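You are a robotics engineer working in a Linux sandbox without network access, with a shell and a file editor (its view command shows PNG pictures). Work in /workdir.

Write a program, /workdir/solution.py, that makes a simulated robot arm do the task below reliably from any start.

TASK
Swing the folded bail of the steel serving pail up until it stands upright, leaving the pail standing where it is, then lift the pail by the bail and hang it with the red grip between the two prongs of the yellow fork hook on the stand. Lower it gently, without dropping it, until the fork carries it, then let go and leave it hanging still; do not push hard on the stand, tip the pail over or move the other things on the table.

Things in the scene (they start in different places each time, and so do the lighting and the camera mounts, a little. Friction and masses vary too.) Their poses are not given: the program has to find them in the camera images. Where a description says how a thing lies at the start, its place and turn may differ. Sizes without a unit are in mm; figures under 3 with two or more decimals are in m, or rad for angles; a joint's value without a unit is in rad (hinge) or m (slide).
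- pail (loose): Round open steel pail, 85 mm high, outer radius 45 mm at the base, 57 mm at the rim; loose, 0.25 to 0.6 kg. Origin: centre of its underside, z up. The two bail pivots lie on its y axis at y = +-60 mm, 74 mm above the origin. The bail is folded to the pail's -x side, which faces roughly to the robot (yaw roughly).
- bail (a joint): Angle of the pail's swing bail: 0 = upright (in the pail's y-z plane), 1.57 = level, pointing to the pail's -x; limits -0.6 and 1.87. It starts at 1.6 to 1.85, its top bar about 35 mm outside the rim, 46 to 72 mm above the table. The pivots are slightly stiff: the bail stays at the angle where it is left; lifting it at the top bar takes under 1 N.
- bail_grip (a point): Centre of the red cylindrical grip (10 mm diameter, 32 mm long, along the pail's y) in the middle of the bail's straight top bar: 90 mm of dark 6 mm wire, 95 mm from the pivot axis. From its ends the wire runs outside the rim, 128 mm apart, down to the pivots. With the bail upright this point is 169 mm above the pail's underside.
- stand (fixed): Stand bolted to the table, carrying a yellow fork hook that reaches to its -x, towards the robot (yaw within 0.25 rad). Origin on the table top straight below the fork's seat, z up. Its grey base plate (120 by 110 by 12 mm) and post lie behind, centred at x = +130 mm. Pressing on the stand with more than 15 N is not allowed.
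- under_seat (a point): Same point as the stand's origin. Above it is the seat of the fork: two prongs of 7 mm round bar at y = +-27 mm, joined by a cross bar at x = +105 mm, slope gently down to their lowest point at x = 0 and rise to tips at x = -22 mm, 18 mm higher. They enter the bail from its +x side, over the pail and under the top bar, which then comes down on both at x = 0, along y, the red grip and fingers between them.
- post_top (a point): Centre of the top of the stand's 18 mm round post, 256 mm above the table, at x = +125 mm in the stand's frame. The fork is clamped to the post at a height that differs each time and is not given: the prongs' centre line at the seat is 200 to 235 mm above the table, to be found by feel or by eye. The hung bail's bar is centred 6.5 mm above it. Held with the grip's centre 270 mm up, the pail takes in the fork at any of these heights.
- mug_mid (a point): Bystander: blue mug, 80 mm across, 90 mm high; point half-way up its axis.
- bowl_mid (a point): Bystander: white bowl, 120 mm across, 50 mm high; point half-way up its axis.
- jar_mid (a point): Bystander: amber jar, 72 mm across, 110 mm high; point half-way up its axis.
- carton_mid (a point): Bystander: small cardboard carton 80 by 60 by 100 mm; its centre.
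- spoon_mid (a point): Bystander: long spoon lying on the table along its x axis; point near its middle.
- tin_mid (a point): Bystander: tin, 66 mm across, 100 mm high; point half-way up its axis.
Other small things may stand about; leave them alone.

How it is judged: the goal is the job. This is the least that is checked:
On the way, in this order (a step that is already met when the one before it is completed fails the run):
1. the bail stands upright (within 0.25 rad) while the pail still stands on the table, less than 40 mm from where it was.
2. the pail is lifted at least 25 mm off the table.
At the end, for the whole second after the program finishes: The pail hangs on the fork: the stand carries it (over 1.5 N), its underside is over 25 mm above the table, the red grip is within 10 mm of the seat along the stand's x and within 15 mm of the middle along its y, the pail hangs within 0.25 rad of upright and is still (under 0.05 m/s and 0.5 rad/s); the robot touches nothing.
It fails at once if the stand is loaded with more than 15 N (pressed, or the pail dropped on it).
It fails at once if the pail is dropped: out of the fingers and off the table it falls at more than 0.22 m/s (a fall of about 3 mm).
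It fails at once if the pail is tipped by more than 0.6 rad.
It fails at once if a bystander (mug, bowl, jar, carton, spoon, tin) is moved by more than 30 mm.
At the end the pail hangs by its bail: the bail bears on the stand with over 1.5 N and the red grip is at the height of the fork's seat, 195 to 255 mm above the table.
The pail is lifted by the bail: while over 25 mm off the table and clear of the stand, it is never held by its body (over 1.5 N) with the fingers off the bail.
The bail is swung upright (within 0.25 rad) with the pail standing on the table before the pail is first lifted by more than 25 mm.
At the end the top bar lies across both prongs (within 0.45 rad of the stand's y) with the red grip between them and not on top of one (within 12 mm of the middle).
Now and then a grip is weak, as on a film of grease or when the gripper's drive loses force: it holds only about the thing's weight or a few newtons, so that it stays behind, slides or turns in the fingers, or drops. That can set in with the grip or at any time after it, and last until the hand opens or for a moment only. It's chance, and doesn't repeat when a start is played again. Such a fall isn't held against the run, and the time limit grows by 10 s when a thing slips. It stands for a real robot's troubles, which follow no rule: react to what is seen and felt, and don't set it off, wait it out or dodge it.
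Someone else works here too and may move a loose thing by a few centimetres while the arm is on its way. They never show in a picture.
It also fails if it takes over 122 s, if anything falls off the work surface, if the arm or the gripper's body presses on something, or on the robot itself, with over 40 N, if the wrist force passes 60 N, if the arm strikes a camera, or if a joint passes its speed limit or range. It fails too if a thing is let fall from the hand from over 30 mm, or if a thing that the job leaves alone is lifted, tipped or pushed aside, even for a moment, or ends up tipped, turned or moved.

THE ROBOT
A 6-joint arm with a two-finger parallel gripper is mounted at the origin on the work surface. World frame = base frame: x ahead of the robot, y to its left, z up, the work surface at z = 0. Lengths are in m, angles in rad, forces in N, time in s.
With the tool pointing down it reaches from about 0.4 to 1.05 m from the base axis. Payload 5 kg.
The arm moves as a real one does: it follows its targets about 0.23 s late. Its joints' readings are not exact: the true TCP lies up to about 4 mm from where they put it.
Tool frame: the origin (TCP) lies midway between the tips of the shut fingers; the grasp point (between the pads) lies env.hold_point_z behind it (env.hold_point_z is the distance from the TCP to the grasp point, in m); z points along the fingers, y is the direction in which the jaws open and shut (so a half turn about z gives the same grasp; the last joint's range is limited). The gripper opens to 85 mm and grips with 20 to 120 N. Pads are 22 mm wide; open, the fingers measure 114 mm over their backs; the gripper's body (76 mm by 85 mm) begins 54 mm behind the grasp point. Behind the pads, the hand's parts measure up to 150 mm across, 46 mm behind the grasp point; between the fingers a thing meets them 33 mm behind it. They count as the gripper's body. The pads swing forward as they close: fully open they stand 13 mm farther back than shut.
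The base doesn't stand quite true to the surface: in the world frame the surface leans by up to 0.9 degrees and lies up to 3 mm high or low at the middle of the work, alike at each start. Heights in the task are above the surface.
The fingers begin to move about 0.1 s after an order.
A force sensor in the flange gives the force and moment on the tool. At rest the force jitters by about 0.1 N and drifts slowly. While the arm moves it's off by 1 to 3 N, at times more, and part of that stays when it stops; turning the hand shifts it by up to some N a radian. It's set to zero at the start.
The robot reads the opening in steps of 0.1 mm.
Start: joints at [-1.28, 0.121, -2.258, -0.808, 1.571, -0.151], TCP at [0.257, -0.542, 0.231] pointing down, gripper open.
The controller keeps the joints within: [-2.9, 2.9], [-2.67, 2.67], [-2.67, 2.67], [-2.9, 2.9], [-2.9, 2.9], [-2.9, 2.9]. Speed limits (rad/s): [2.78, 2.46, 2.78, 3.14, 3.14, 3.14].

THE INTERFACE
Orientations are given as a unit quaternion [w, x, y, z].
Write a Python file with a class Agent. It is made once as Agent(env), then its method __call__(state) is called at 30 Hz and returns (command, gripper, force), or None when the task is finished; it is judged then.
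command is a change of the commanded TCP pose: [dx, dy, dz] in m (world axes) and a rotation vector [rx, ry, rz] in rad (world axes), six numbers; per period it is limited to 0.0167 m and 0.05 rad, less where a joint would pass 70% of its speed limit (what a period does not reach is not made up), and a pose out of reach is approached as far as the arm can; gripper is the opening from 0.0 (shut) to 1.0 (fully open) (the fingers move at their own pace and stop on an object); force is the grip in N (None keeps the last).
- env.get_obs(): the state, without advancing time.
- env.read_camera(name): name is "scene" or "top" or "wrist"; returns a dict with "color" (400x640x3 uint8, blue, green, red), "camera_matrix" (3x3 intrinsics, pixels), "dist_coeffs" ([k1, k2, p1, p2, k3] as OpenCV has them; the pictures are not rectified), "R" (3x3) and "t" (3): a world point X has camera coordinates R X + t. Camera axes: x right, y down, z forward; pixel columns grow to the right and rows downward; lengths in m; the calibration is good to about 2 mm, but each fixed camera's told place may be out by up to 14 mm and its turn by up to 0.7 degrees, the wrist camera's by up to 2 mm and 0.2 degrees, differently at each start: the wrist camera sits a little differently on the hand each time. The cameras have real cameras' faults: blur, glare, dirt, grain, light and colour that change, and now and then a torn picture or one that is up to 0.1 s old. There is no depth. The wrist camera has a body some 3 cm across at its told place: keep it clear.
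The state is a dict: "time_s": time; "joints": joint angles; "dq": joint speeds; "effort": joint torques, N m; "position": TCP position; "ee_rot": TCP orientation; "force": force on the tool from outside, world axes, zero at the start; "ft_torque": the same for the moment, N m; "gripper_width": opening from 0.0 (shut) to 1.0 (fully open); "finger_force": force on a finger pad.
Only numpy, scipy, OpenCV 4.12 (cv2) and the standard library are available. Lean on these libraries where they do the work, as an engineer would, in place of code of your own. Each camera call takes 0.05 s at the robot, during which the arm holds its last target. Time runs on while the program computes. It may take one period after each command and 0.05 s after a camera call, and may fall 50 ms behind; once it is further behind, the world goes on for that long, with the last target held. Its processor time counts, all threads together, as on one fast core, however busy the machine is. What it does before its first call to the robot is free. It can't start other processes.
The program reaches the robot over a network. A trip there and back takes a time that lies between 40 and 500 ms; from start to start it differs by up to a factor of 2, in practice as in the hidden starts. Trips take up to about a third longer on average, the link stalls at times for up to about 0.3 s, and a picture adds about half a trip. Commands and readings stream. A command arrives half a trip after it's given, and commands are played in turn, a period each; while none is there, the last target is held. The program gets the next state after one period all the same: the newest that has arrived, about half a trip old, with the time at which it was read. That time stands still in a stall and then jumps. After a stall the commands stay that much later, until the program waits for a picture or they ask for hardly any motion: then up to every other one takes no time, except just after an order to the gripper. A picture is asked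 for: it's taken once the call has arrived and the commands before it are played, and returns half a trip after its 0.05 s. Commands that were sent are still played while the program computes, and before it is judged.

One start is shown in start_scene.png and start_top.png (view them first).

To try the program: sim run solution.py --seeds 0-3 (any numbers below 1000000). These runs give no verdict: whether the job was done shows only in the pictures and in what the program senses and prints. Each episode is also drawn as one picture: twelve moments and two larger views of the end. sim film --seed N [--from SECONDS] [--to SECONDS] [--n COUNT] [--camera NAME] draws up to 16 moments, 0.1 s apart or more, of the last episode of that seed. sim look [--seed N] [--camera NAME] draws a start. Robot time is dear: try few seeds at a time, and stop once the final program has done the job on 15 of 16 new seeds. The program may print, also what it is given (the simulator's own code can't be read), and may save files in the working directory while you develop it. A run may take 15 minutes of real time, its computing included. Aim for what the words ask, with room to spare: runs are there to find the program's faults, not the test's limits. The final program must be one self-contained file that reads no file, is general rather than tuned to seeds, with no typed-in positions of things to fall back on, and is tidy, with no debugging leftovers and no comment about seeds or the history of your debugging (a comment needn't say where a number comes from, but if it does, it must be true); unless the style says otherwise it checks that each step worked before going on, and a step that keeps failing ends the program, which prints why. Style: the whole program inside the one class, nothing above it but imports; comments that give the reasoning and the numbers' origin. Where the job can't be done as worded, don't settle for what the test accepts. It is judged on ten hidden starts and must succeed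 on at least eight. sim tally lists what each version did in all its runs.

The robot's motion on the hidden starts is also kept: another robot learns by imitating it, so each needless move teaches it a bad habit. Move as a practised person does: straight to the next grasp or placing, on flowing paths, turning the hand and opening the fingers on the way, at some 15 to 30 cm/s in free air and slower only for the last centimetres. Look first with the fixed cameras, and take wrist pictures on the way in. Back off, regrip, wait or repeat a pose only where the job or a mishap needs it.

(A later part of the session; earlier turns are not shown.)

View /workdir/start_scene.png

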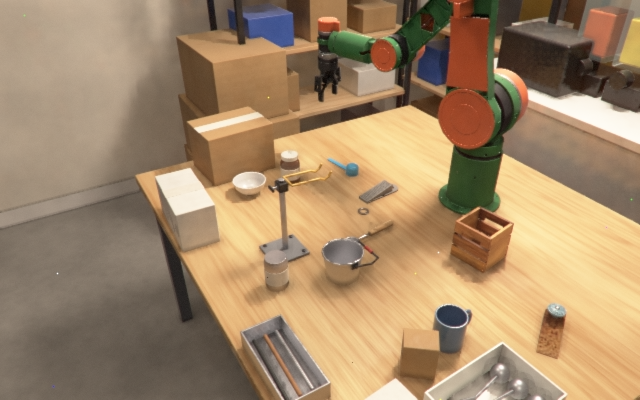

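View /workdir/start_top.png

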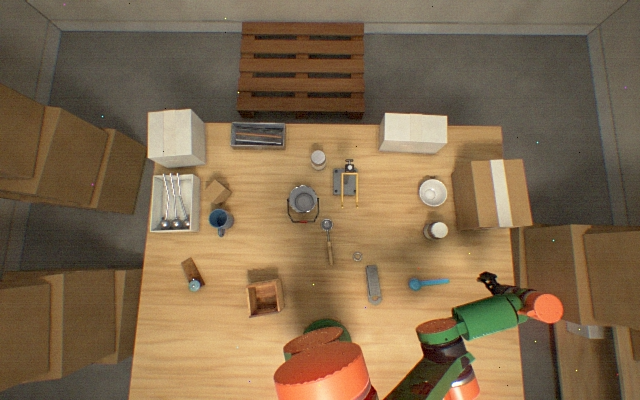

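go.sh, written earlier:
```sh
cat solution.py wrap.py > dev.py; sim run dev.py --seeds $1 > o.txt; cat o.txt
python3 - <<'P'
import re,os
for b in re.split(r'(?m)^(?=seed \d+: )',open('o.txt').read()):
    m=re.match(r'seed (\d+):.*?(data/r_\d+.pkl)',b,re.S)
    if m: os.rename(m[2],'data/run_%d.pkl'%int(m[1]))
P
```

```bash
cd /workdir && cat -n solution.py | sed -n 1,380p
```

```bash
cd /workdir && cat -n solution.py | sed -n 380,800p
```

```bash
cd /workdir && cat wrap.py go.sh an.py ed.py; sim tally
```

```text
     1	import itertools
     2	
     3	import cv2
     4	import numpy as np
     5	from scipy.ndimage import uniform_filter1d
     6	from scipy.optimize import approx_fprime
     7	from scipy.spatial.transform import Rotation
     8	
     9	
    10	class Agent:
    11	    """Swings the pail's bail upright, lifts the pail by it and hangs it on the fork.
    12	
    13	    A fixed camera finds pail and fork to some 2 cm; the wrist camera then fits wire models of
    14	    them to some 2 mm. The red grip has to turn between the pads, so it is pinched lightly for
    15	    the start of the swing, pushed along loosely for the rest, and squeezed only for the carry.
    16	    The last millimetres down to the seat go by feel.
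    17	
    18	    Poses:  hand [x, y, z, yaw, tilt, roll],  pail [x, y, z, yaw, bail angle],  fork [x, y, z, yaw]
    19	    of its seat. The jaws close along the yaw's direction, and a positive tilt leans the hand
    20	    back towards the robot. The steps are generators that yield one command per period.
    21	    """
    22	
    23	    PERIOD = 1 / 30
    24	    STROKE = 0.085
    25	    OPEN = 0.024            # 7 mm to each side of the grip; much wider and a finger meets the rim
    26	    PINCH = 0.0097          # measured: about 3 N on the 10 mm grip, ample to lift the bail
    27	    LOOSE = 0.012           # 1 mm of play to each side of the grip
    28	    SQUEEZE_N = 40          # several times the heaviest pail's 6 N
    29	    HOLD_DEPTH = 0.016      # the grip's distance from the fingertips in the carry: near the pads' middle
    30	    BAR_ON_SEAT = 0.007     # the task's 6.5 mm, and a little more as the bar sits in a V
    31	    CREEP = 0.0015          # contact is stiff (measured: 7 N/mm) and is felt half a second late
    32	    UNSAFE = 100            # the cost of a grasp that is out of reach or runs into something
    33	    DARK, GREY, RED, YELLOW = range(4)      # the colour channels made in view()
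    34	
    35	    class Mishap(Exception):
    36	        """A step did not work; look at the pail again and go on from what is seen."""
    37	
    38	    class Stuck(Exception):
    39	        """A step keeps failing or cannot be done."""
    40	
    41	    def __init__(self, env):
    42	        self.env = env
    43	        self.pail_parts, self.fork_parts = self.build_models()
    44	        self.job = self.run()
    45	        self.state = None
    46	        self.hand = None            # commanded pose
    47	        self.side = -1              # the wrist camera is on the hand's left (1) or right (-1)
    48	        self.opening = self.STROKE
    49	        self.carrying = False
    50	        self.pail = self.fork = None
    51	
    52	    def __call__(self, state):
    53	        self.state = state
    54	        command = next(self.job, None)
    55	        if command is None:
    56	            return None
    57	        return command, self.opening / self.STROKE, self.SQUEEZE_N
    58	
    59	    # ------------------------------------------------------------------ the job
    60	
    61	    def run(self):
    62	        try:
    63	            self.survey()
    64	            for attempt in range(6):
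    65	                try:
    66	                    if attempt:
    67	                        yield from self.find_pail_again()
    68	                    if not self.seated():
    69	                        yield from self.approach()
    70	                        depth = yield from self.pinch()
    71	                        yield from self.swing(depth)
    72	                        yield from self.carry()
    73	                        yield from self.hook_on()
    74	                        yield from self.let_go()
    75	                    print("Done: the pail hangs on the fork.")
    76	                    return
    77	                except self.Mishap as why:
    78	                    print(f"At {self.state['time_s']:.1f} s: {why}.")
    79	            raise self.Stuck("six attempts have failed")
    80	        except self.Stuck as why:
    81	            print(f"Giving up: {why}.")
    82	
    83	    def survey(self):
    84	        """Find pail and fork in the part of the table that the arm reaches ahead of it."""
    85	        pails = [[0, 0, 0, yaw, 1.72] for yaw in np.arange(-0.9, 0.91, 0.1)]
    86	        forks = [[0, 0, 0.218, yaw] for yaw in np.arange(-0.3, 0.31, 0.075)]
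    87	        for camera in ("top", "top", "scene", "scene"):
    88	            view = self.view(self.env.read_camera(camera), fringe=0.002)
    89	            if self.pail is None:
    90	                self.pail = self.locate(view, [0.6, 0], [0.25, 0.45], pails, [0.02, 0.02, 0.001, 0.2, 0.02], 0.68)
    91	            if self.fork is None:
    92	                self.fork = self.locate(view, [0.6, 0], [0.25, 0.45], forks, [0.02, 0.02, 0.001, 0.2], 0.68)
    93	            if self.pail is not None and self.fork is not None:
    94	                break
    95	        else:
    96	            raise self.Stuck("the fixed cameras do not show both pail and fork")
    97	        costs = {}
    98	        for self.side in (1, -1):       # other things equal, keep the camera away from the stand
    99	            costs[self.side] = self.choose_grasp()[0] + 0.1 * (self.side * (self.fork[1] - self.pail[1]) > 0)
   100	        self.side = min(costs, key=costs.get)
   101	        heading = Rotation.from_quat(self.state["ee_rot"], scalar_first=True).apply([1, 0, 0])
   102	        self.hand = np.r_[self.state["position"], np.arctan2(heading[1], heading[0]) - self.side * np.pi / 2, 0, 0]
   103	
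   104	    def approach(self):
   105	        """Go to just short of the grip and measure the pail there, as late as can be, because
   106	        it may be moved while the arm is on its way."""
   107	        self.opening = self.OPEN
   108	        for attempt in range(3):
   109	            yield from self.travel(self.way_in(self.choose_grasp()[1])[0])
   110	            view = yield from self.look()
   111	            _, _, z, yaw, angle = self.pail
   112	            variants = [[0, 0, z, yaw + a, angle + b] for a in np.arange(-0.4, 0.41, 0.1) for b in (-0.1, 0, 0.1)]
   113	            span = 0.07 + 0.03 * attempt
   114	            pail = self.locate(view, self.pail[:2], [span, span], variants, [0.02, 0.02, 0.006, 0.2, 0.15], 0.6)
   115	            if pail is not None:
   116	                self.pail = pail
   117	                # With much of the bail hidden the fit is loose; look again from the right place.
   118	                if self.visible(view, self.placed(pail)[:, :3]).mean() > 0.6:
   119	                    return
   120	        raise self.Mishap("no good view of the pail")
   121	
   122	    def pinch(self):
   123	        cost, grasp = self.choose_grasp()
   124	        if cost > self.UNSAFE:
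   125	            raise self.Stuck("no way of taking the grip is within reach and clear of pail and stand")
   126	        path = self.way_in(grasp, self.hand)
   127	        rest = self.state["force"]
   128	
   129	        def bumped():   # in motion the sensor errs by 3 N and at times more
   130	            return np.linalg.norm(self.state["force"] - rest) > 10
   131	
   132	        left = np.linalg.norm(path[:, :3] - path[-1, :3], axis=1)
   133	        if (yield from self.follow(path, np.clip(0.04 + 2.5 * left, 0, 0.2), until=bumped)):
   134	            yield from self.back_off(0.06)
   135	            raise self.Mishap("the hand met something on its way to the grip")
   136	        yield from self.wait(0.15)      # the arm lags by 0.23 s, the fingers by 0.1 s
   137	        self.opening = self.PINCH
   138	        felt = yield from self.wait(1.5, until=lambda: self.width() < 0.012 and self.state["finger_force"] > 1)
   139	        if not felt:
   140	            yield from self.back_off(0.06)
   141	            raise self.Mishap("the fingers missed the grip")
   142	        return grasp[2]
   143	
   144	    def swing(self, depth):
   145	        """Lead the grip round the pivots, then squeeze it and see that the bail stands."""
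   146	        path = self.arc(self.hand, depth, self.choose_carry_tilt())
   147	        # From 1.1 rad on the rear pad can push the bail, and a loose hold cannot force the pail.
   148	        # The arm is some 0.15 rad behind the fingers' orders.
   149	        angles = np.linspace(self.pail[4], 0, len(path))
   150	        yield from self.follow(path, 0.13, openings=np.where(angles > 0.95, self.PINCH, self.LOOSE))
   151	        yield from self.wait(0.15)
   152	        self.opening = 0
   153	        self.pail[4] = 0
   154	        view = yield from self.look(settle=0.15)
   155	        yield from self.wait(0.8, until=lambda: self.width() < 0.0095)
   156	        self.carrying = True
   157	        self.check_hold()
   158	        pail = self.held_pail(view)
   159	        if pail is None:
   160	            pail = self.held_pail((yield from self.look(settle=0)))
   161	        if pail is None or abs(pail[4]) > 0.15:
   162	            yield from self.back_off(0.06)
   163	            raise self.Mishap("the bail does not stand upright in the fingers")
   164	
   165	    def carry(self):
   166	        if self.pail[2] > 0.018:        # already on the fork, but badly: just lift it clear
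   167	            path = np.linspace(self.hand, self.hand + [0, 0, 0.03, 0, 0, 0], 20)
   168	        else:
   169	            path = self.way_to_fork(self.hand)
   170	        yield from self.follow(path, 0.25, acceleration=0.6)
   171	
   172	    def hook_on(self):
   173	        """Measure the fork and how the pail sits in the hand, thread it on and lower it."""
   174	        for share in (0.6, 0.55, 0.5):
   175	            view = yield from self.look()
   176	            variants = [[0, 0, z, self.fork[3] + a] for z in np.arange(0.194, 0.245, 0.008) for a in (-0.08, 0, 0.08)]
   177	            fork = self.locate(view, self.fork[:2], [0.045, 0.045], variants, [0.02, 0.02, 0.02, 0.1], share)
   178	            pail = self.held_pail(view)
   179	            if fork is None or pail is None:
   180	                yield from self.follow(np.linspace(self.hand, self.hand + [0, -0.012 * self.side, 0, 0, 0, 0], 10), 0.1)
   181	                continue
   182	            self.fork = fork
   183	            start = self.hand.copy()
   184	            position, frame, _ = view["hand"]
   185	            along, _, ahead = (self.grip_of(pail) - position) @ frame
   186	            in_hand = [along, 0, max(ahead, -self.HOLD_DEPTH - 0.001)]      # it can only have slid down
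   187	
   188	            def over_seat(x, z):
   189	                pose = np.r_[fork[:3] + self.turn(fork[3]) @ [x, 0, z], fork[3], start[4:]]
   190	                pose[:3] -= self.frame(pose) @ in_hand
   191	                return pose
   192	
   193	            # With the grip 58 mm above the seat the fingertips pass 20 mm above the prongs' tips
   194	            # and the rim 20 mm under the prongs. Vision leaves 4 mm to be covered by feel.
   195	            before = min((self.grip_of(pail) - fork[:3]) @ self.turn(fork[3])[:, 0], 0)
   196	            goal = over_seat(0, self.BAR_ON_SEAT + 0.004)
   197	            corners = [start, over_seat(0.6 * before, 0.058), over_seat(0, 0.058), goal]
   198	            path = self.curve(corners if before < -0.02 else [start, over_seat(0, 0.03), goal], 0.025)
   199	            left = np.linalg.norm(path[:, :3] - goal[:3], axis=1)
   200	            rest = self.state["force"][2]
   201	            yield from self.follow(path, np.clip(0.008 + 4 * left, 0, 0.12))
   202	            if (yield from self.touch_down(rest)):
   203	                return
   204	            yield from self.follow(self.curve([self.hand, corners[2], start], 0.018), 0.1)
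   205	        raise self.Stuck("the fork's seat was not found")
   206	
   207	    def touch_down(self, rest):
   208	        """Creep down until the fork takes the weight (2.5 N at least) off the wrist."""
   209	        floor = self.hand[2] - 0.012
   210	        loads, lowest, stamp, stale = [], np.inf, None, 0
   211	        while self.hand[2] > floor:
   212	            stale = stale + 1 if self.state["time_s"] == stamp else 0
   213	            stamp = self.state["time_s"]
   214	            loads.append(self.state["force"][2])
   215	            load = np.mean(loads[-2:])
   216	            if np.abs(self.state["dq"]).max() < 0.02:   # only now is the sensor quiet
   217	                lowest = min(lowest, np.mean(loads[-5:]))
   218	            if load > min(lowest + 1.5, rest + 4):
   219	                # Take back some of the travel that is still under way; a real contact goes on
   220	                # loading all the same, whereas the sensor's wandering does not.
   221	                yield self.command(self.hand + [0, 0, 0.0003, 0, 0, 0])
   222	                level = min(lowest, rest + 2) + 2.6
   223	                if (yield from self.wait(0.6, until=lambda: self.state["force"][2] > level)):
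   224	                    return True
   225	                loads, lowest = [], self.state["force"][2] - 0.5
   226	            # Do not go on blind while the link stalls.
   227	            yield self.command(self.hand - [0, 0, self.CREEP * self.PERIOD * (stale < 2), 0, 0, 0])
   228	        return False
   229	
   230	    def let_go(self):
   231	        self.pail = np.r_[self.fork[:2], self.fork[2] + self.BAR_ON_SEAT - 0.169, self.fork[3], 0]
   232	        yield from self.back_off(0.075)
   233	        for _ in range(2):
   234	            view = yield from self.look()
   235	            pail, share = self.fit(view, self.pail, [0.01, 0.01, 0.004, 0.1, 0.1], (14, 7, 3, 3))
   236	            if share > 0.55:
   237	                self.pail = pail
   238	                if self.seated():
   239	                    return
   240	        raise self.Mishap("the pail is not seen hanging in the seat")
   241	
   242	    def seated(self):
   243	        """The grip lies in the seat, where it has 7.5 mm of room to each prong, and the pail hangs plumb."""
   244	        offset = (self.grip_of(self.pail) - self.fork[:3]) @ self.turn(self.fork[3]) - [0, 0, self.BAR_ON_SEAT]
   245	        return (np.abs(offset) < [0.008, 0.008, 0.012]).all() and abs(self.pail[4]) < 0.15
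   246	
   247	    def find_pail_again(self):
   248	        """After a mishap the pail may stand on the table with its bail at any angle, or hang."""
   249	        self.carrying = False
   250	        self.opening = self.OPEN
   251	        yaw, near = self.pail[3], self.pail[:2]
   252	        for height in (0.26, 0.31, 0.31):
   253	            over_fork = np.linalg.norm(near - self.fork[:2]) < 0.15
   254	            pose = np.r_[near, max(height, 0.3 * over_fork), yaw, 0, 0]
   255	            pose[:3] -= 0.03 * self.frame(pose)[:, 0]
   256	            pose[4] = min(0, self.most_tilt(pose[None], 0)[0] - 0.05)
   257	            yield from self.travel(pose)
   258	            view = yield from self.look()
   259	            if over_fork:
   260	                forks = [[0, 0, z, self.fork[3]] for z in np.arange(0.194, 0.245, 0.008)]
   261	                fork = self.locate(view, self.fork[:2], [0.045, 0.045], forks, [0.02, 0.02, 0.02, 0.1], 0.65)
   262	                self.fork = self.fork if fork is None else fork
   263	                hung = [[0, 0, self.fork[2] + self.BAR_ON_SEAT - 0.169, self.fork[3] + a, b]
   264	                        for a in (-0.2, 0, 0.2) for b in (-0.2, 0, 0.2)]
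   265	                pail = self.locate(view, self.fork[:2], [0.05, 0.04], hung, [0.02, 0.02, 0.01, 0.2, 0.2], 0.6)
   266	                if pail is not None and pail[2] > 0.018:
   267	                    self.pail = pail
   268	                    return
   269	            stood = [[0, 0, 0, yaw + a, b] for a in np.arange(-0.9, 0.91, 0.15) for b in np.arange(-0.6, 1.9, 0.135)]
   270	            pail = self.locate(view, near, [0.1, 0.1], stood, [0.02, 0.02, 0.006, 0.2, 0.2], 0.6)
   271	            if pail is not None:
   272	                self.pail = pail
   273	                return
   274	        raise self.Stuck("the pail is not to be seen standing or hanging")
   275	
   276	    def back_off(self, distance):
   277	        self.carrying = False
   278	        self.opening = self.OPEN
   279	        if not (yield from self.wait(2, until=lambda: self.width() > 0.016)):
   280	            raise self.Stuck("the fingers do not open")
   281	        path = np.linspace(self.hand, self.along_tool(self.hand, -distance), 30)
   282	        yield from self.follow(path, 0.18)
   283	
   284	    def width(self):
   285	        return self.state["gripper_width"] * self.STROKE
   286	
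   287	    def check_hold(self):
   288	        """Squeezed, the grip reads over 8 mm; less means that it has left the fingers."""
   289	        if self.carrying and self.width() < 0.005:
   290	            self.carrying = False
   291	            self.pail[:2], self.pail[3] = self.state["position"][:2], self.hand[3]
   292	            raise self.Mishap("the grip slipped out of the fingers")
   293	
   294	    def held_pail(self, view):
   295	        """The pail's pose when its grip is between the pads, or None if it is not seen so."""
   296	        grip = self.along_tool(self.hand, -self.HOLD_DEPTH)
   297	        pail, share = self.fit(view, np.r_[grip[:2], grip[2] - 0.169, grip[3], 0],
   298	                               [0.005, 0.005, 0.008, 0.02, 0.1], (16, 8, 4, 3))
   299	        return pail if share > 0.52 else None
   300	
   301	    # ------------------------------------------------------------------ planning
   302	
   303	    def grip_of(self, pail):
   304	        return pail[:3] + self.turn(pail[3]) @ [-0.095 * np.sin(pail[4]), 0, 0.074 + 0.095 * np.cos(pail[4])]
   305	
   306	    def frame(self, poses):
   307	        """Tool axes, as columns, of one hand pose or of many."""
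   308	        lean = Rotation.from_euler("ZYX", poses[..., 3:] * [1, -1, 1]).as_matrix()
   309	        return lean @ np.array([[0, self.side, 0], [self.side, 0, 0], [0, 0, -1]])
   310	
   311	    def along_tool(self, poses, distance):
   312	        poses = np.array(poses)
   313	        poses[..., :3] += np.asarray(distance)[..., None] * self.frame(poses)[..., 2]
   314	        return poses
   315	
   316	    def joints(self, poses):
   317	        """Joint angles, and the room left to joint 4's hub, which swings down and in as the hand leans
   318	        back. The link lengths were fitted to the arm's own joint and TCP readings."""
   319	        frame = self.frame(poses)
   320	        axis = frame[..., 2]
   321	        wrist = poses[:, :3] - 0.2315 * axis
   322	        radius = np.maximum(np.hypot(wrist[:, 0], wrist[:, 1]), 0.1)
   323	        q1 = np.arctan2(wrist[:, 1], wrist[:, 0]) - np.arcsin(0.0903 / radius)
   324	        c, s = np.cos(q1), np.sin(q1)
   325	        pitch = np.arctan2(axis[:, 0] * c + axis[:, 1] * s, -axis[:, 2])
   326	        out = np.sqrt(radius ** 2 - 0.0903 ** 2) - 0.2575 * np.cos(pitch)
   327	        up = wrist[:, 2] - 0.3491 - 0.2575 * np.sin(pitch)
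   328	        upper, fore = 0.4156, 0.4133
   329	        q3 = -np.arccos(np.clip((out ** 2 + up ** 2 - upper ** 2 - fore ** 2) / (2 * upper * fore), -1, 1))
   330	        q2 = np.arctan2(out, up) + np.arctan2(fore * np.sin(q3), upper + fore * np.cos(q3))
   331	        q5 = np.arccos(axis[:, 0] * s - axis[:, 1] * c)
   332	        link = np.c_[np.cos(pitch) * c, np.cos(pitch) * s, np.sin(pitch)]
   333	        q6 = np.arctan2(-(link * frame[..., 1]).sum(1), (link * frame[..., 0]).sum(1))
   334	        # The hub touches 0.11 m tall things at a height of about 0.16; low down it nears the base column.
   335	        room = np.minimum(up + 0.3491 - 0.175, np.maximum(out - 0.135, up - 0.05))
   336	        return np.c_[q1, q2, q3, np.pi / 2 - pitch - q2 + q3, q5, q6], room
   337	
   338	    def reachable(self, poses, spare=0.002):
   339	        """Which poses are within the joints' ranges and leave room for the hub."""
   340	        q, room = self.joints(poses)
   341	        limits = np.array([2.9, 2.67, 2.67, 2.9, 2.9, 2.9]) - spare
   342	        return (np.abs(q) < limits).all(1) & (room > spare - 0.005)
   343	
   344	    def most_tilt(self, poses, depth):
   345	        """How far the hand can lean back about each pose's point, which lies depth behind the
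   346	        fingertips. Near the base the elbow's limit binds, most of all 0.1 to 0.2 above the table."""
   347	        tilts = np.arange(-0.6, 0.71, 0.05)
   348	        trials = np.repeat(poses, len(tilts), axis=0)
   349	        trials[:, 4] = np.tile(tilts, len(poses))
   350	        q, room = self.joints(self.along_tool(trials, np.repeat(np.broadcast_to(depth, len(poses)), len(tilts))))
   351	        room = np.minimum(q[:, 2] + 2.66, room).reshape(len(poses), -1)
   352	        return np.array([np.interp(0, -row, tilts) for row in np.minimum.accumulate(room, axis=1)])
   353	
   354	    def eased(self, poses, depth):
   355	        """The path of the fingertips, leaning back less where need be, by at most 15 rad/m."""
   356	        way = np.r_[0, np.cumsum(np.linalg.norm(np.diff(self.along_tool(poses, depth)[:, :3], axis=0), axis=1))]
   357	        most = (self.most_tilt(poses, depth) + 15 * np.abs(way[:, None] - way)).min(1)
   358	        poses = poses.copy()
   359	        poses[:, 4] = np.minimum(poses[:, 4], most)
   360	        return self.along_tool(poses, depth)
   361	
   362	    def clearance(self, poses, points):
   363	        """Least distance of points from the opened hand: boxes for fingers, knuckles (two steps),
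   364	        links, body and camera, as centre and half sizes in the tool frame. The first three are
   365	        where the rim's centre line was felt to touch; the others follow the task's sizes."""
   366	        half = self.OPEN / 2
   367	        boxes = np.array([[0, 0, -0.022, 0.014, half + 0.017, 0.022], [0, 0, -0.049, 0.018, half + 0.023, 0.01],
   368	                          [0, 0, -0.057, 0.018, half + 0.034, 0.014], [0, 0, -0.09, 0.02, 0.066, 0.025],
   369	                          [0, 0, -0.18, 0.042, 0.045, 0.108], [0.067, 0.015, -0.142, 0.02, 0.02, 0.02]])
   370	        local = (points - poses[:, None, :3]) @ self.frame(poses)
   371	        outside = np.abs(local[..., None, :] - boxes[:, :3]) - boxes[:, 3:]
   372	        return (np.linalg.norm(np.maximum(outside, 0), axis=-1) + np.minimum(outside.max(-1), 0)).min()
   373	
   374	    def stand_points(self):
   375	        """Along the fork, and round the post with its clamp."""
   376	        post = [[x, y, z - self.fork[2]] for x in (0.11, 0.16) for y in (-0.015, 0.015) for z in (0.14, 0.2, 0.26)]
   377	        return np.vstack([self.placed(self.fork)[::3, :3], post @ self.turn(self.fork[3]).T + self.fork[:3]])
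   378	
   379	    def choose_grasp(self):
   380	        """Cost and (tilt, roll, the grip's depth behind the fingertips) of the best grasp. A folded
```

```text
   380	        """Cost and (tilt, roll, the grip's depth behind the fingertips) of the best grasp. A folded
   381	        bail lies below the rim, so the hand leans back to keep its knuckles off it. Close to the
   382	        base the elbow allows that only with some roll, or a shallower hold has to do."""
   383	        grip, stand, carry_tilt = self.grip_of(self.pail), self.stand_points(), self.choose_carry_tilt()
   384	        parts = self.placed(self.pail)[:, :3]
   385	        parts = parts[np.linalg.norm(parts - grip, axis=1) > 0.03 + 0.02 * (self.pail_parts[:, 8] == 1)]
   386	        liked = 0.3 if self.pail[4] > 1.4 else carry_tilt
   387	        best = (np.inf, None)
   388	        options = itertools.product((0, 0.15, 0.3, -0.3), np.arange(-6, 7) * 0.15, (0.017, 0.013, 0.010))
   389	        for cost, grasp in sorted((abs(more) + abs(roll) + 60 * (0.017 - depth), (liked + more, roll, depth))
   390	                                  for more, roll, depth in options):
   391	            if cost >= best[0]:
   392	                break
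   393	            way = self.way_in(grasp, count=12)
   394	            whole = np.vstack([way, self.arc(way[-1], grasp[2], carry_tilt, count=16)])
   395	            to_pail, to_stand = self.clearance(whole, parts), self.clearance(whole, stand)
   396	            camera_height = way[-1, 2] + self.frame(way[-1])[2] @ [0.067, 0.015, -0.142]
   397	            cost += (200 * max(0.005 - to_pail, 0) + 15 * max(0.04 - to_stand, 0)
   398	                     + 15 * max(0.14 - camera_height, 0)        # bystanders are up to 0.11 high
   399	                     + self.UNSAFE * (int(to_pail < 0.0015 or to_stand < 0) + 2 * (not self.reachable(whole).all())))
   400	            best = min(best, (cost, grasp))
   401	        return best
   402	
   403	    def choose_carry_tilt(self):
   404	        """Leaning back a little shows the camera more of the fork. The tilt cannot change once the
   405	        grip is squeezed, so it must suit the whole carry, even if the fork is 25 mm nearer."""
   406	        upright = np.r_[self.pail[:3] + [0, 0, 0.169 - self.HOLD_DEPTH], self.pail[3], 0, 0]
   407	        lowest = np.r_[self.fork[:2] - [0.025, 0], 0.18, self.fork[3], 0, 0]
   408	        return min(0.15, self.most_tilt(np.vstack([self.way_to_fork(upright)[::8], lowest]), 0).min() - 0.03)
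   409	
   410	    def way_in(self, grasp, start=None, count=45):
   411	        """Down the tool's axis to the grip. It begins at the viewpoint: above rim and bystanders
   412	        whatever the fixed camera's error, and 30 mm aside so that the fingers hide less of the
   413	        pail. From another start the difference is taken up before the fingertips reach the rim."""
   414	        aim = np.r_[self.grip_of(self.pail), self.pail[3], grasp[:2]]
   415	        depth = np.linspace(-max(0.085, (0.125 - aim[2]) / -self.frame(aim)[2, 2]), grasp[2], count)
   416	        fade = np.clip((depth + 0.035) / (depth[0] + 0.035), 0, 1)[:, None] ** 2
   417	        if start is None:
   418	            return self.eased(aim + fade * np.r_[-0.03 * self.frame(aim)[:, 0], 0, 0, 0], depth) - fade * [0, 0, 0, 0, 0.06, 0]
   419	        path = self.eased(aim + fade * (self.along_tool(start, -depth[0]) - aim), depth)
   420	        return path + fade * (start - path[0])
   421	
   422	    def arc(self, start, depth, tilt, count=70):
   423	        """From the grasp to the upright bail, taking up the carrying attitude on the way.
   424	
   425	        At 0.55 rad the grip, the pivots and the far edge of the pail's base are in line. Before
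   426	        that, any push along the bail tips the pail over that edge; after it, a push steadies it.
   427	        So up to there the hand runs outside the arc and lets the grip move towards the fingertips:
   428	        by the 5 mm/rad that it rolls in the pinch, and twice that once it is loose. Only then
   429	        does the hand sink to the carrying depth."""
   430	        share = np.linspace(0, 1, count)
   431	        angles = self.pail[4] * (1 - share)
   432	        given = np.interp(np.abs(angles), [0.5, 1.1, 2], [0, 0.006, 0.0105])
   433	        given = (given[0] - given) * min(1, (depth - 0.006) / (given[0] + 1e-9))
   434	        sunk = np.clip(1 - (1 - share) * max(abs(self.pail[4]) / 0.5, 1), 0, 1)
   435	        depths = uniform_filter1d((depth - given) * (1 - sunk) + self.HOLD_DEPTH * sunk, count // 8, mode="nearest")
   436	        blend = (share * share * (3 - 2 * share))[:, None] ** [1, 1, 2]
   437	        attitude = start[3:] + (np.array([self.pail[3], tilt, 0]) - start[3:]) * blend
   438	        path = self.eased(np.c_[[self.grip_of(np.r_[self.pail[:4], angle]) for angle in angles], attitude], depths)
   439	        return path + (1 - share[:, None]) ** 4 * (start - path[0])
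   440	
   441	    def way_to_fork(self, start):
   442	        """Straight up, over the bystanders (grip 0.295 high: underside 0.126), round the prongs'
   443	        tips to 60 mm before the seat. Near the fork the grip is 0.268 high, the rim under it."""
   444	        turn = self.turn(self.fork[3])
   445	        x, y, _ = (start[:3] - self.fork[:3]) @ turn
   446	
   447	        def pose(x, y, yaw):
   448	            return np.r_[self.fork[:2] + turn[:2, :2] @ [x, y], 0.295 - self.HOLD_DEPTH, yaw, start[4:]]
   449	
   450	        corners = [start, pose(x, y, start[3]), pose(-0.06, 0, self.fork[3])]
   451	        if abs(y) > 0.06 and x + 0.06 > 0.1 * abs(y):
   452	            corners.insert(2, pose(-0.07, np.clip(y, -0.14, 0.14), self.fork[3]))
   453	        path = self.curve(corners, 0.05)
   454	        gap = np.linalg.norm(path[:, None, :2] - self.stand_points()[:, :2], axis=2).min(1)
   455	        ceiling = np.interp(gap, [0.085, 0.135], [0.268, 0.295]) - self.HOLD_DEPTH
   456	        path[:, 2] = np.minimum(path[:, 2], np.maximum(uniform_filter1d(ceiling, 11, mode="nearest"), start[2]))
   457	        return path
   458	
   459	    @staticmethod
   460	    def curve(corners, radius):
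   461	        """Poses about 2 mm apart along a polyline whose corners are rounded off."""
   462	        corners = np.array(corners)
   463	        share = np.linspace(0, 1, 40)[:, None]
   464	        points = [corners[:1]]
   465	        for i in range(1, len(corners) - 1):
   466	            ends = []
   467	            for j in (i - 1, i + 1):
   468	                leg = corners[j] - corners[i]
   469	                most = 0.999 if j in (0, len(corners) - 1) else 0.5
   470	                ends.append(corners[i] + leg * min(radius / (np.linalg.norm(leg[:3]) + 1e-9), most))
   471	            points.append((1 - share) ** 2 * ends[0] + 2 * share * (1 - share) * corners[i] + share ** 2 * ends[1])
   472	        points = np.vstack(points + [corners[-1:]])
   473	        length = np.r_[0, np.cumsum(np.linalg.norm(np.diff(points, axis=0) * [1, 1, 1, 0.05, 0.05, 0.05], axis=1))]
   474	        marks = np.linspace(0, length[-1], int(length[-1] / 0.002) + 5)
   475	        return np.column_stack([np.interp(marks, length, column) for column in points.T])
   476	
   477	    # ------------------------------------------------------------------ motion
   478	
   479	    def travel(self, goal):
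   480	        """The flattest bow to the goal that is within reach and keeps off the stand and the pail."""
   481	        ends, stand = np.array([self.hand, goal]), self.stand_points()
   482	        pail = self.placed(self.pail)[::3, :3]
   483	        middle = ends.mean(0)
   484	        outward = middle[:2] / np.linalg.norm(middle[:2])
   485	        room = [min(0.05, self.clearance(ends, things) - 0.004) for things in (stand, pail)]
   486	        share = np.linspace(0, 1, 41)[:, None]
   487	        bows = itertools.product(np.arange(-0.12, 0.55, 0.06), np.arange(0, 0.51, 0.05), (0, 0.6))
   488	        for out, up, late in sorted(bows, key=lambda bow: np.linalg.norm(bow * np.array([1, 1, 0.2]))):
   489	            control = middle + late * (goal - middle) + [*(out * outward), up, 0, 0, 0]
   490	            probe = (1 - share) ** 2 * ends[0] + 2 * share * (1 - share) * control + share ** 2 * goal
   491	            if (self.reachable(probe).all() and self.clearance(probe, stand) > room[0]
   492	                    and self.clearance(probe, pail) > min(room[1], 0.02)):
   493	                yield from self.follow(self.curve([ends[0], control, goal], np.inf), 0.3)
   494	                return
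   495	        raise self.Stuck("there is no free path to the pail")
   496	
   497	    def follow(self, path, speed, acceleration=0.7, until=None, openings=None):
   498	        """Move along the poses from rest to rest; True if until() cut the move short."""
   499	        if not self.reachable(path, spare=-0.004).all():
   500	            raise self.Stuck("the path is out of reach")
   501	        steps = np.diff(path, axis=0)
   502	        length = np.linalg.norm(steps[:, :3], axis=1)
   503	        turned = np.linalg.norm(steps[:, 3:], axis=1)
   504	        stride = np.maximum(np.maximum(length, 0.1 * turned), 1e-7)
   505	        # The controller drops whatever exceeds 1.5 rad/s or 70 % of a joint's speed: stay below.
   506	        seconds = np.maximum(turned / 1.25, (np.abs(np.diff(self.joints(path)[0], axis=0)) / 1.4).max(1))
   507	        top = np.minimum(np.broadcast_to(speed, len(path))[1:], stride / (seconds + 1e-9))
   508	        bend = np.linalg.norm(np.diff(steps[:, :3] / stride[:, None], axis=0), axis=1) / stride[1:]
   509	        pace = np.r_[0, np.minimum(top[:-1], np.sqrt(1.5 * acceleration / (bend + 1e-6))), 0]
   510	        for i in range(1, len(pace)):
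   511	            pace[i] = min(pace[i], np.sqrt(pace[i - 1] ** 2 + 2 * acceleration * stride[i - 1]))
   512	        for i in range(len(pace) - 2, -1, -1):
   513	            pace[i] = min(pace[i], np.sqrt(pace[i + 1] ** 2 + 2 * acceleration * stride[i]))
   514	        times = np.r_[0, np.cumsum(2 * stride / (pace[1:] + pace[:-1]))]
   515	        index = np.arange(len(path))
   516	        plan = np.interp(np.arange(-2, times[-1] / self.PERIOD + 3) * self.PERIOD, times, index)
   517	        plan = uniform_filter1d(plan, 5, mode="nearest")[1:]
   518	
   519	        def at(place):
   520	            return np.array([np.interp(place, index, column) for column in path.T])
   521	
   522	        for tick, place in enumerate(plan):
   523	            if until and until():
   524	                return True
   525	            if self.carrying and self.width() < 0.005:      # brake along the path, then deal with it
   526	                lost = self.state
   527	                for ahead in np.cumsum(np.linspace(1, 0, 8)) * (place - plan[max(tick - 1, 0)]):
   528	                    yield self.command(at(plan[max(tick - 1, 0)] + ahead))
   529	                self.state = lost
   530	                self.check_hold()
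   531	            if openings is not None:
   532	                self.opening = openings[int(place)]
   533	            yield self.command(at(place))
   534	        return False
   535	
   536	    def command(self, pose):
   537	        turn = Rotation.from_matrix(self.frame(pose) @ self.frame(self.hand).T).as_rotvec()
   538	        shift, self.hand = pose[:3] - self.hand[:3], pose
   539	        return np.r_[shift, turn]
   540	
   541	    def wait(self, seconds, until=None):
   542	        """Hold still; True if until() came true in time."""
   543	        for _ in range(round(seconds / self.PERIOD)):
   544	            self.check_hold()
   545	            if until and until():
   546	                return True
   547	            yield np.zeros(6)
   548	        return False
   549	
   550	    def look(self, settle=0.3):
   551	        """A wrist picture, once the lagging arm is slow enough for a stale one not to matter."""
   552	        yield from self.wait(settle)
   553	        shot = self.env.read_camera("wrist")
   554	        self.state = self.env.get_obs()
   555	        self.check_hold()
   556	        frame = Rotation.from_quat(self.state["ee_rot"], scalar_first=True).as_matrix()
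   557	        return self.view(shot, fringe=0.005, hand=(self.state["position"], frame, self.width()))
   558	
   559	    # ------------------------------------------------------------------ models
   560	
   561	    def build_models(self):
   562	        """Wire models as rows of [point, tangent, radius, channel, is on the bail]."""
   563	        def wire(corners, counts, radius, channel, on_bail):
   564	            rows = []
   565	            for a, b, n in zip(np.array(corners), np.array(corners[1:]), counts):
   566	                length = np.linalg.norm(b - a)
   567	                along = (b - a) / length
   568	                rows += [[*(a + s * along), *along, radius, channel, on_bail]
   569	                         for s in np.linspace(0.0025, length - 0.0025, n)]
   570	            return rows
   571	
   572	        # Sizes are the task's. It does not give the bail's knee (58 mm from the pivots), the
   573	        # rim's bead or the prongs' bends: those were measured in wrist pictures.
   574	        pail = wire([(0, -0.016, 0.095), (0, 0.016, 0.095)], [6], 0.005, self.RED, 1)
   575	        fork = wire([(0.105, -0.022, 0.014), (0.105, 0.022, 0.014)], [10], 0.0035, self.YELLOW, 0)
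   576	        for s in (1, -1):
   577	            pail += wire([(0, s * 0.064, 0.010), (0, s * 0.064, 0.058), (0, s * 0.045, 0.095),
   578	                          (0, s * 0.017, 0.095)], [8, 7, 5], 0.003, self.DARK, 1)
   579	            fork += wire([(x, s * 0.027, z) for x, z in ((-0.022, 0.018), (-0.013, 0.006), (0, 0),
   580	                                                         (0.016, 0.006), (0.101, 0.0136))],
   581	                         [3, 3, 4, 14], 0.0035, self.YELLOW, 0)
   582	        pail += [[0.057 * np.cos(a), 0.057 * np.sin(a), 0.085, -np.sin(a), np.cos(a), 0,
   583	                  0.0023, self.GREY, 0] for a in np.arange(36) * np.pi / 18]
   584	        return np.array(pail), np.array(fork)
   585	
   586	    @staticmethod
   587	    def turn(yaw):
   588	        c, s = np.cos(yaw), np.sin(yaw)
   589	        return np.array([[c, -s, 0], [s, c, 0], [0, 0, 1]])
   590	
   591	    def placed(self, pose):
   592	        """The pail's or the fork's model, as the pose's length says, at that pose."""
   593	        model = (self.pail_parts if len(pose) == 5 else self.fork_parts).copy()
   594	        if len(pose) == 5:
   595	            c, s = np.cos(pose[4]), np.sin(pose[4])
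   596	            swing = np.array([[c, 0, s], [0, 1, 0], [-s, 0, c]])
   597	            bail = model[:, 8] == 1
   598	            model[bail, :3] = model[bail, :3] @ swing + [0, 0, 0.074]
   599	            model[bail, 3:6] = model[bail, 3:6] @ swing
   600	        turn = self.turn(pose[3]).T
   601	        model[:, :3] = model[:, :3] @ turn + pose[:3]
   602	        model[:, 3:6] = model[:, 3:6] @ turn
   603	        return model
   604	
   605	    # ------------------------------------------------------------------ vision
   606	
   607	    @staticmethod
   608	    def view(shot, fringe, hand=None):
   609	        """Edges in log colours hardly change with the light's brightness or tint. The channels
   610	        show dark wire, steel against wood, the red grip and the yellow fork. The lens draws
   611	        red larger and blue smaller than green by the share fringe, measured in its pictures."""
   612	        b, g, r = cv2.split(cv2.GaussianBlur(shot["color"].astype(np.float32), (0, 0), 0.7))
   613	        cx, cy = shot["camera_matrix"][:2, 2]
   614	        b, r = (cv2.warpAffine(c, np.array([[1 + e, 0, -e * cx], [0, 1 + e, -e * cy]]), c.shape[::-1],
   615	                               borderMode=cv2.BORDER_REPLICATE) for c, e in ((b, fringe), (r, -fringe)))
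   616	        b, g, r = (np.log(c + 0.1 * g.mean() + 1) for c in (b, g, r))
   617	        return dict(shot, maps=cv2.merge([-g, b - r, r - g, g - b]), eye=-shot["R"].T @ shot["t"], hand=hand)
   618	
   619	    @staticmethod
   620	    def project(view, points):
   621	        cam = points @ view["R"].T + view["t"]
   622	        flat = cam[..., :2] / np.maximum(cam[..., 2:], 1e-3)
   623	        r2 = np.minimum((flat * flat).sum(-1, keepdims=True), 4)
   624	        k, matrix = view["dist_coeffs"], view["camera_matrix"]
   625	        return flat * (1 + r2 * (k[0] + r2 * (k[1] + r2 * k[4]))) * np.diag(matrix)[:2] + matrix[:2, 2]
   626	
   627	    def visible(self, view, points):
   628	        """Inside the picture and, for the wrist camera, not behind the hand."""
   629	        pixel = self.project(view, points)
   630	        seen = ((pixel > 4) & (pixel < [635, 395])).all(1)
   631	        if view["hand"]:
   632	            position, frame, width = view["hand"]
   633	            eye, ray = (view["eye"] - position) @ frame, (points - view["eye"]) @ frame
   634	            for face in (0.014, 0, -0.012):     # where the ray crosses the fingers' slab
   635	                share = (face - eye[0]) / (ray[:, 0] - 1e-9)
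   636	                out = np.abs(eye[1] + share * ray[:, 1]) - width / 2
   637	                back = -eye[2] - share * ray[:, 2]
   638	                finger = (back > -0.002) & (out < 0.016)
   639	                links = back > 0.042 + np.maximum(out - 0.033, 0)
   640	                seen &= ~((share > 0) & (share < 1) & ((out > -0.0005) & (finger | links) | (back > 0.073)))
   641	        return seen
   642	
   643	    def locate(self, view, centre, span, variants, spread, least_share):
   644	        """Scan for a model and fit it; None unless enough of it is then seen where it should be."""
   645	        for guess in self.scan(view, centre, span, variants):
   646	            pose, share = self.fit(view, guess, spread, (8, 4, 3, 3) if view["hand"] else (2, 2))
   647	            if share > least_share:
   648	                return pose
   649	        return None
   650	
   651	    def scan(self, view, centre, span, variants):
   652	        """Slide each variant (a pose at x = y = 0) over centre +- span; the best two places."""
   653	        cell, rim = 0.004, 32               # 32 cells take in any model's reach from its origin
   654	        nx, ny = (2 * np.ceil(np.array(span) / cell) + 1).astype(int)
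   655	        xs = centre[0] + cell * (np.arange(nx + 2 * rim) - nx // 2 - rim)
   656	        ys = centre[1] + cell * (np.arange(ny + 2 * rim) - ny // 2 - rim)
   657	        models = [self.placed(v)[::2] for v in variants]
   658	        height = np.mean([m[:, 2].mean() for m in models])
   659	        per_cell = cell * view["camera_matrix"][0, 0] / np.linalg.norm([*centre, height] - view["eye"])
   660	        responses, layers = {}, {}
   661	
   662	        def response(channel):
   663	            """Thin bars, or for the rim edges, capped so that a faint whole beats a bright part."""
   664	            if channel not in responses:
   665	                image = cv2.GaussianBlur(view["maps"][..., channel], (0, 0), 0.3 * per_cell)
   666	                if channel == self.GREY:
   667	                    image = cv2.magnitude(*(cv2.Sobel(image, -1, i, 1 - i) for i in (0, 1))) * per_cell / 6
   668	                else:
   669	                    size = 2 * int(2 * per_cell + 1.5) + 1
   670	                    image = cv2.morphologyEx(image, cv2.MORPH_TOPHAT, np.ones((size, size), np.uint8))
   671	                image = cv2.GaussianBlur(image / (image + 0.08), (0, 0), 0.6 * per_cell)
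   672	                responses[channel] = image - cv2.blur(image, (int(10 * per_cell) | 1,) * 2)
   673	            return responses[channel]
   674	
   675	        def layer(channel, level):
   676	            """The response as if everything lay at one height, on the grid."""
   677	            if (channel, level) not in layers:
   678	                grid = np.stack(np.broadcast_arrays(xs[:, None], ys, 2 * cell * level), -1)
   679	                pixel = self.project(view, grid).astype(np.float32)
   680	                layers[channel, level] = cv2.remap(response(channel), pixel, None, cv2.INTER_LINEAR)
   681	            return layers[channel, level]
   682	
   683	        best, which = np.full((nx, ny), -np.inf), np.zeros((nx, ny), int)
   684	        for index, model in enumerate(models):
   685	            total = np.zeros((nx, ny), np.float32)
   686	            for i, j, level, channel in np.rint(model[:, [0, 1, 2, 7]] / [cell, cell, 2 * cell, 1]).astype(int):
   687	                total += layer(channel, level)[rim + i:rim + i + nx, rim + j:rim + j + ny]
   688	            which[total > best] = index
   689	            best = np.maximum(best, total)
   690	        for _ in range(2):
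   691	            i, j = np.unravel_index(best.argmax(), best.shape)
   692	            yield np.r_[xs[rim + i], ys[rim + j], variants[which[i, j]][2:]]
   693	            best[max(i - 2, 0):i + 3, max(j - 2, 0):j + 3] = -np.inf
   694	
   695	    def measure(self, view, model, reach):
   696	        """Look up to reach pixels to each side of every model point for its bar or edge."""
   697	        points, tangents, rows = model[:, :3], model[:, 3:6], np.arange(len(model))
   698	        pixel = self.project(view, points)
   699	        along = self.project(view, points + 1e-3 * tangents) - pixel
   700	        along /= np.linalg.norm(along, axis=1, keepdims=True) + 1e-9
   701	        across = along[:, ::-1] * [1, -1]
   702	        flank = np.cross(tangents, points - view["eye"])
   703	        flank /= np.linalg.norm(flank, axis=1, keepdims=True) + 1e-9
   704	        half = np.abs(((self.project(view, points + model[:, 6:7] * flank) - pixel) * across).sum(1))
   705	        shifts = np.arange(-reach, reach + 0.1, 0.5)
   706	
   707	        def step(side):
   708	            """Inside less outside at one flank, averaged over 3 pixels of its length."""
   709	            offsets = shifts[:, None] + side * (half[:, None, None] + [-1, 1])
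   710	            spots = (pixel[:, None, None, None] + offsets[..., None, None] * across[:, None, None, None]
   711	                     + np.array([[-1.5], [0], [1.5]]) * along[:, None, None, None])
   712	            values = cv2.remap(view["maps"], spots.reshape(len(model), -1, 2).astype(np.float32), None,
   713	                               cv2.INTER_LINEAR, borderMode=cv2.BORDER_REPLICATE)
   714	            values = values.reshape(len(model), -1, 2, 3, 4).mean(3)
   715	            steps = values[:, :, 0] - values[:, :, 1]
   716	            # A glint can make the wire brighter than the wood, but leaves it greyer.
   717	            steps[..., self.DARK] = np.maximum(steps[..., self.DARK], 1.5 * steps[..., self.GREY])
   718	            return np.maximum(steps[rows, :, model[:, 7].astype(int)], 0)
   719	
   720	        outer = step(-1)
   721	        strength = np.where(model[:, 7:8] == self.GREY, outer, np.sqrt(step(1) * outer))    # the rim has one flank
   722	        peak = np.clip(strength.argmax(1), 1, len(shifts) - 2)
   723	        left, most, right = (strength[rows, peak + i] for i in (-1, 0, 1))
   724	        found = (most > 0.015) & (most >= np.maximum(left, right))
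   725	        shift = np.where(found, shifts[peak] + 0.25 * (left - right) / np.minimum(left - 2 * most + right, -1e-6), 0)
   726	        seen = self.visible(view, points)
   727	        return pixel + shift[:, None] * across, across, found & seen, seen
   728	
   729	    def fit(self, view, guess, spread, reaches):
   730	        """The pose that lays the model on the picture, and the share of the model's visible points
   731	        that then match. The guess is taken to be good to about spread."""
   732	        prior = np.power(spread, -2.0)
   733	        pose = guess = np.array(guess)
   734	        for reach in reaches:
   735	            at, across, found, seen = self.measure(view, self.placed(pose), reach)
   736	            if found.sum() < 12:
   737	                return pose, 0
   738	
   739	            def misfit(trial):
   740	                return ((self.project(view, self.placed(trial)[:, :3]) - at) * across).sum(1)[found]
   741	
   742	            # Gauss-Newton with Cauchy weights, which discount marks that lie on something else.
   743	            error, slope = misfit(pose), approx_fprime(pose, misfit, 1e-6)
   744	            step = np.zeros(len(pose))
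   745	            for scale in np.geomspace(reach, max(0.7, reach / 5), 6):
   746	                weighted = slope.T / (1 + ((error + slope @ step) / scale) ** 2)
   747	                step = np.linalg.solve(weighted @ slope + np.diag(prior), prior * (guess - pose) - weighted @ error)
   748	            pose = pose + step
   749	        return pose, (np.abs(misfit(pose)) < 1.3).sum() / max(seen.sum(), 25)
```

```text


_Base = Agent
class Agent(_Base):
    def __init__(s, env):
        import pickle
        s.log=[];s.fits=[];s.marks=[];s.id=None
        super().__init__(env)
        for n in ('approach','pinch','swing','carry','hook_on','touch_down','let_go','find_pail_again'):
            setattr(s,n,s._mk(n,getattr(s,n)))
        s.tag=''
    def _mk(s,n,f):
        def g(*a):
            s.dump();s.tag=n;s.marks.append('%s %.1f'%(n[:5],s.state['time_s']))
            r=yield from f(*a)
            return r
        return g
    def dump(s):
        import pickle;pickle.dump((s.fits,s.log,s.side),open('data/r_%d.pkl'%s.id,'wb'))
    def choose_grasp(s):
        r=super().choose_grasp()
        if s.tag=='pinch': print('grasp',round(r[0],2),np.round(r[1],3),'data/r_%d.pkl'%s.id,flush=True)
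        return r
    def fit(s,view,guess,spread,reaches):
        r=super().fit(view,guess,spread,reaches)
        if s.id is None: s.id=int(view['color'].sum()%1000000)
        s.fits.append((s.tag,{k:v for k,v in view.items() if k!='maps'},np.array(guess),spread,reaches,(r[0].copy(),r[1]),s.state['time_s']))
        return r
    def __call__(s,st):
        try: r=super().__call__(st)
        except Exception:
            import traceback;traceback.print_exc();print(traceback.format_exc());r=None
        s.log.append((s.tag,st,None if s.hand is None else s.hand.copy(),s.opening))
        if r is None:
            import pickle;pickle.dump((s.fits,s.log,s.side),open('data/r_%d.pkl'%s.id,'wb'));print('data/r_%d.pkl'%s.id,' '.join(s.marks))
        return r
cat solution.py wrap.py > dev.py; sim run dev.py --seeds $1 > o.txt; cat o.txt
python3 - <<'P'
import re,os
for b in re.split(r'(?m)^(?=seed \d+: )',open('o.txt').read()):
    m=re.match(r'seed (\d+):.*?(data/r_\d+.pkl)',b,re.S)
    if m: os.rename(m[2],'data/run_%d.pkl'%int(m[1]))
P
import sys,pickle,numpy as np,cv2
from solution import Agent
from dbg import draw
np.set_printoptions(precision=1,suppress=True,linewidth=200)
rows=[]
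for sd in sys.argv[1:]:
    F,L,side=pickle.load(open('data/run_%s.pkl'%sd,'rb'));A=Agent(None);A.side=side;print('== seed',sd,'side',side);ims={}
    for tag,v,g,sp,re,(p,sh),t in F:
        s=''
        if v['hand'] and len(p)==5 and tag in('swing','hook_on'): s='inhand %s'%((A.grip_of(p)-v['hand'][0])@v['hand'][1]*1e3)
        if len(p)==4: fk=p
        if tag=='let_go': s='off %s'%((A.grip_of(p)-fk[:3])@A.turn(fk[3])*1e3)
        print('  %-8s %.1f'%(tag[:8],t),p*1e3,'%.2f'%sh,s)
        if v['hand']: ims.setdefault(t,[A.view(v,.005,v['hand'])]).append(p)
    T=[l for l in L if l[0]=='touch_down']
    if T:
        f=np.array([l[1]['force'][2] for l in T]);z=np.array([l[1]['position'][2] for l in T]);k=len(f)-1
        base=np.median(f[12:-6]) if len(f)>22 else f[0]
        while k>0 and f[k]>base+.7:k-=1
        G=[l[1]['force'][2] for l in L if l[0]=='let_go'][:25]
        print('  contact %.1f mm below creep start, creep %.1fs base %.1f peak +%.1f'%((T[0][2][2]-z[k])*1e3,len(T)/30,base,max(G+list(f))-base))
    S=[l[1] for l in L if l[0]=='swing']
    print('  pinch N',np.array([s['finger_force'] for s in S[:55:9]]),'grasp att',[l[2][4:] for l in L if l[0]=='swing'][:1],'carry',L[-1][2][4:],'track',(L[-1][1]['position']-L[-1][2][:3])*1e3)
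    I=[cv2.resize(draw(A,*x),(480,300),interpolation=cv2.INTER_AREA) for x in ims.values()]
    I+=[np.zeros((300,480,3),np.uint8)]*(-len(I)%4);rows+=[np.hstack(I[i:i+4]) for i in range(0,len(I),4)]
cv2.imwrite('m.png',np.vstack(rows))
s=open('solution.py').read()
def cut(a,b,new):
    global s
    i=s.index(a);j=s.index(b,i) if b else len(s);s=s[:i]+new+s[j:]
def rep(a,b):
    global s
    assert a in s,a
    s=s.replace(a,b)
def save(): open('solution.py','w').write(s)
version 1, probe0.py: 12 runs, on seeds 0-11; peak wrist force 0 N, highest fall 0 mm, largest shift of a thing to be left alone 0 mm
version 2, probe1.py: 2 runs, on seeds 1-2; peak wrist force 1 N, highest fall 0 mm, largest shift of a thing to be left alone 0 mm
version 3, probe0.py: 36 runs, on seeds 12-47; peak wrist force 0 N, highest fall 0 mm, largest shift of a thing to be left alone 0 mm
version 4, probe2.py: 1 runs, on seeds 3; peak wrist force 6 N, highest fall 0 mm, largest shift of a thing to be left alone 0 mm
version 5, dev.py: 4 runs, on seeds 1-2,6,28; peak wrist force 10 N, highest fall 4 mm, largest shift of a thing to be left alone 0 mm
version 6, probe3.py: 2 runs, on seeds 1,28; peak wrist force 3 N, highest fall 0 mm, largest shift of a thing to be left alone 0 mm
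version 7, probe3.py: 3 runs, on seeds 1,3,28; peak wrist force 4 N, highest fall 0 mm, largest shift of a thing to be left alone 0 mm
version 8, probe3.py: 2 runs, on seeds 1,3; peak wrist force 3 N, highest fall 0 mm, largest shift of a thing to be left alone 0 mm
version 9, dev.py: 4 runs, on seeds 1,6,16,28; peak wrist force 61 N, highest fall 0 mm, largest shift of a thing to be left alone 1 mm
version 10, probe3.py: 1 runs, on seeds 1; peak wrist force 10 N, highest fall 0 mm, largest shift of a thing to be left alone 0 mm
version 11, dev.py: 4 runs, on seeds 6,16,28,34; peak wrist force 8 N, highest fall 0 mm, largest shift of a thing to be left alone 0 mm
version 12, dev.py: 8 runs, on seeds 100-107; peak wrist force 12 N, highest fall 0 mm, largest shift of a thing to be left alone 0 mm
The program as it stands hasn't run.
```

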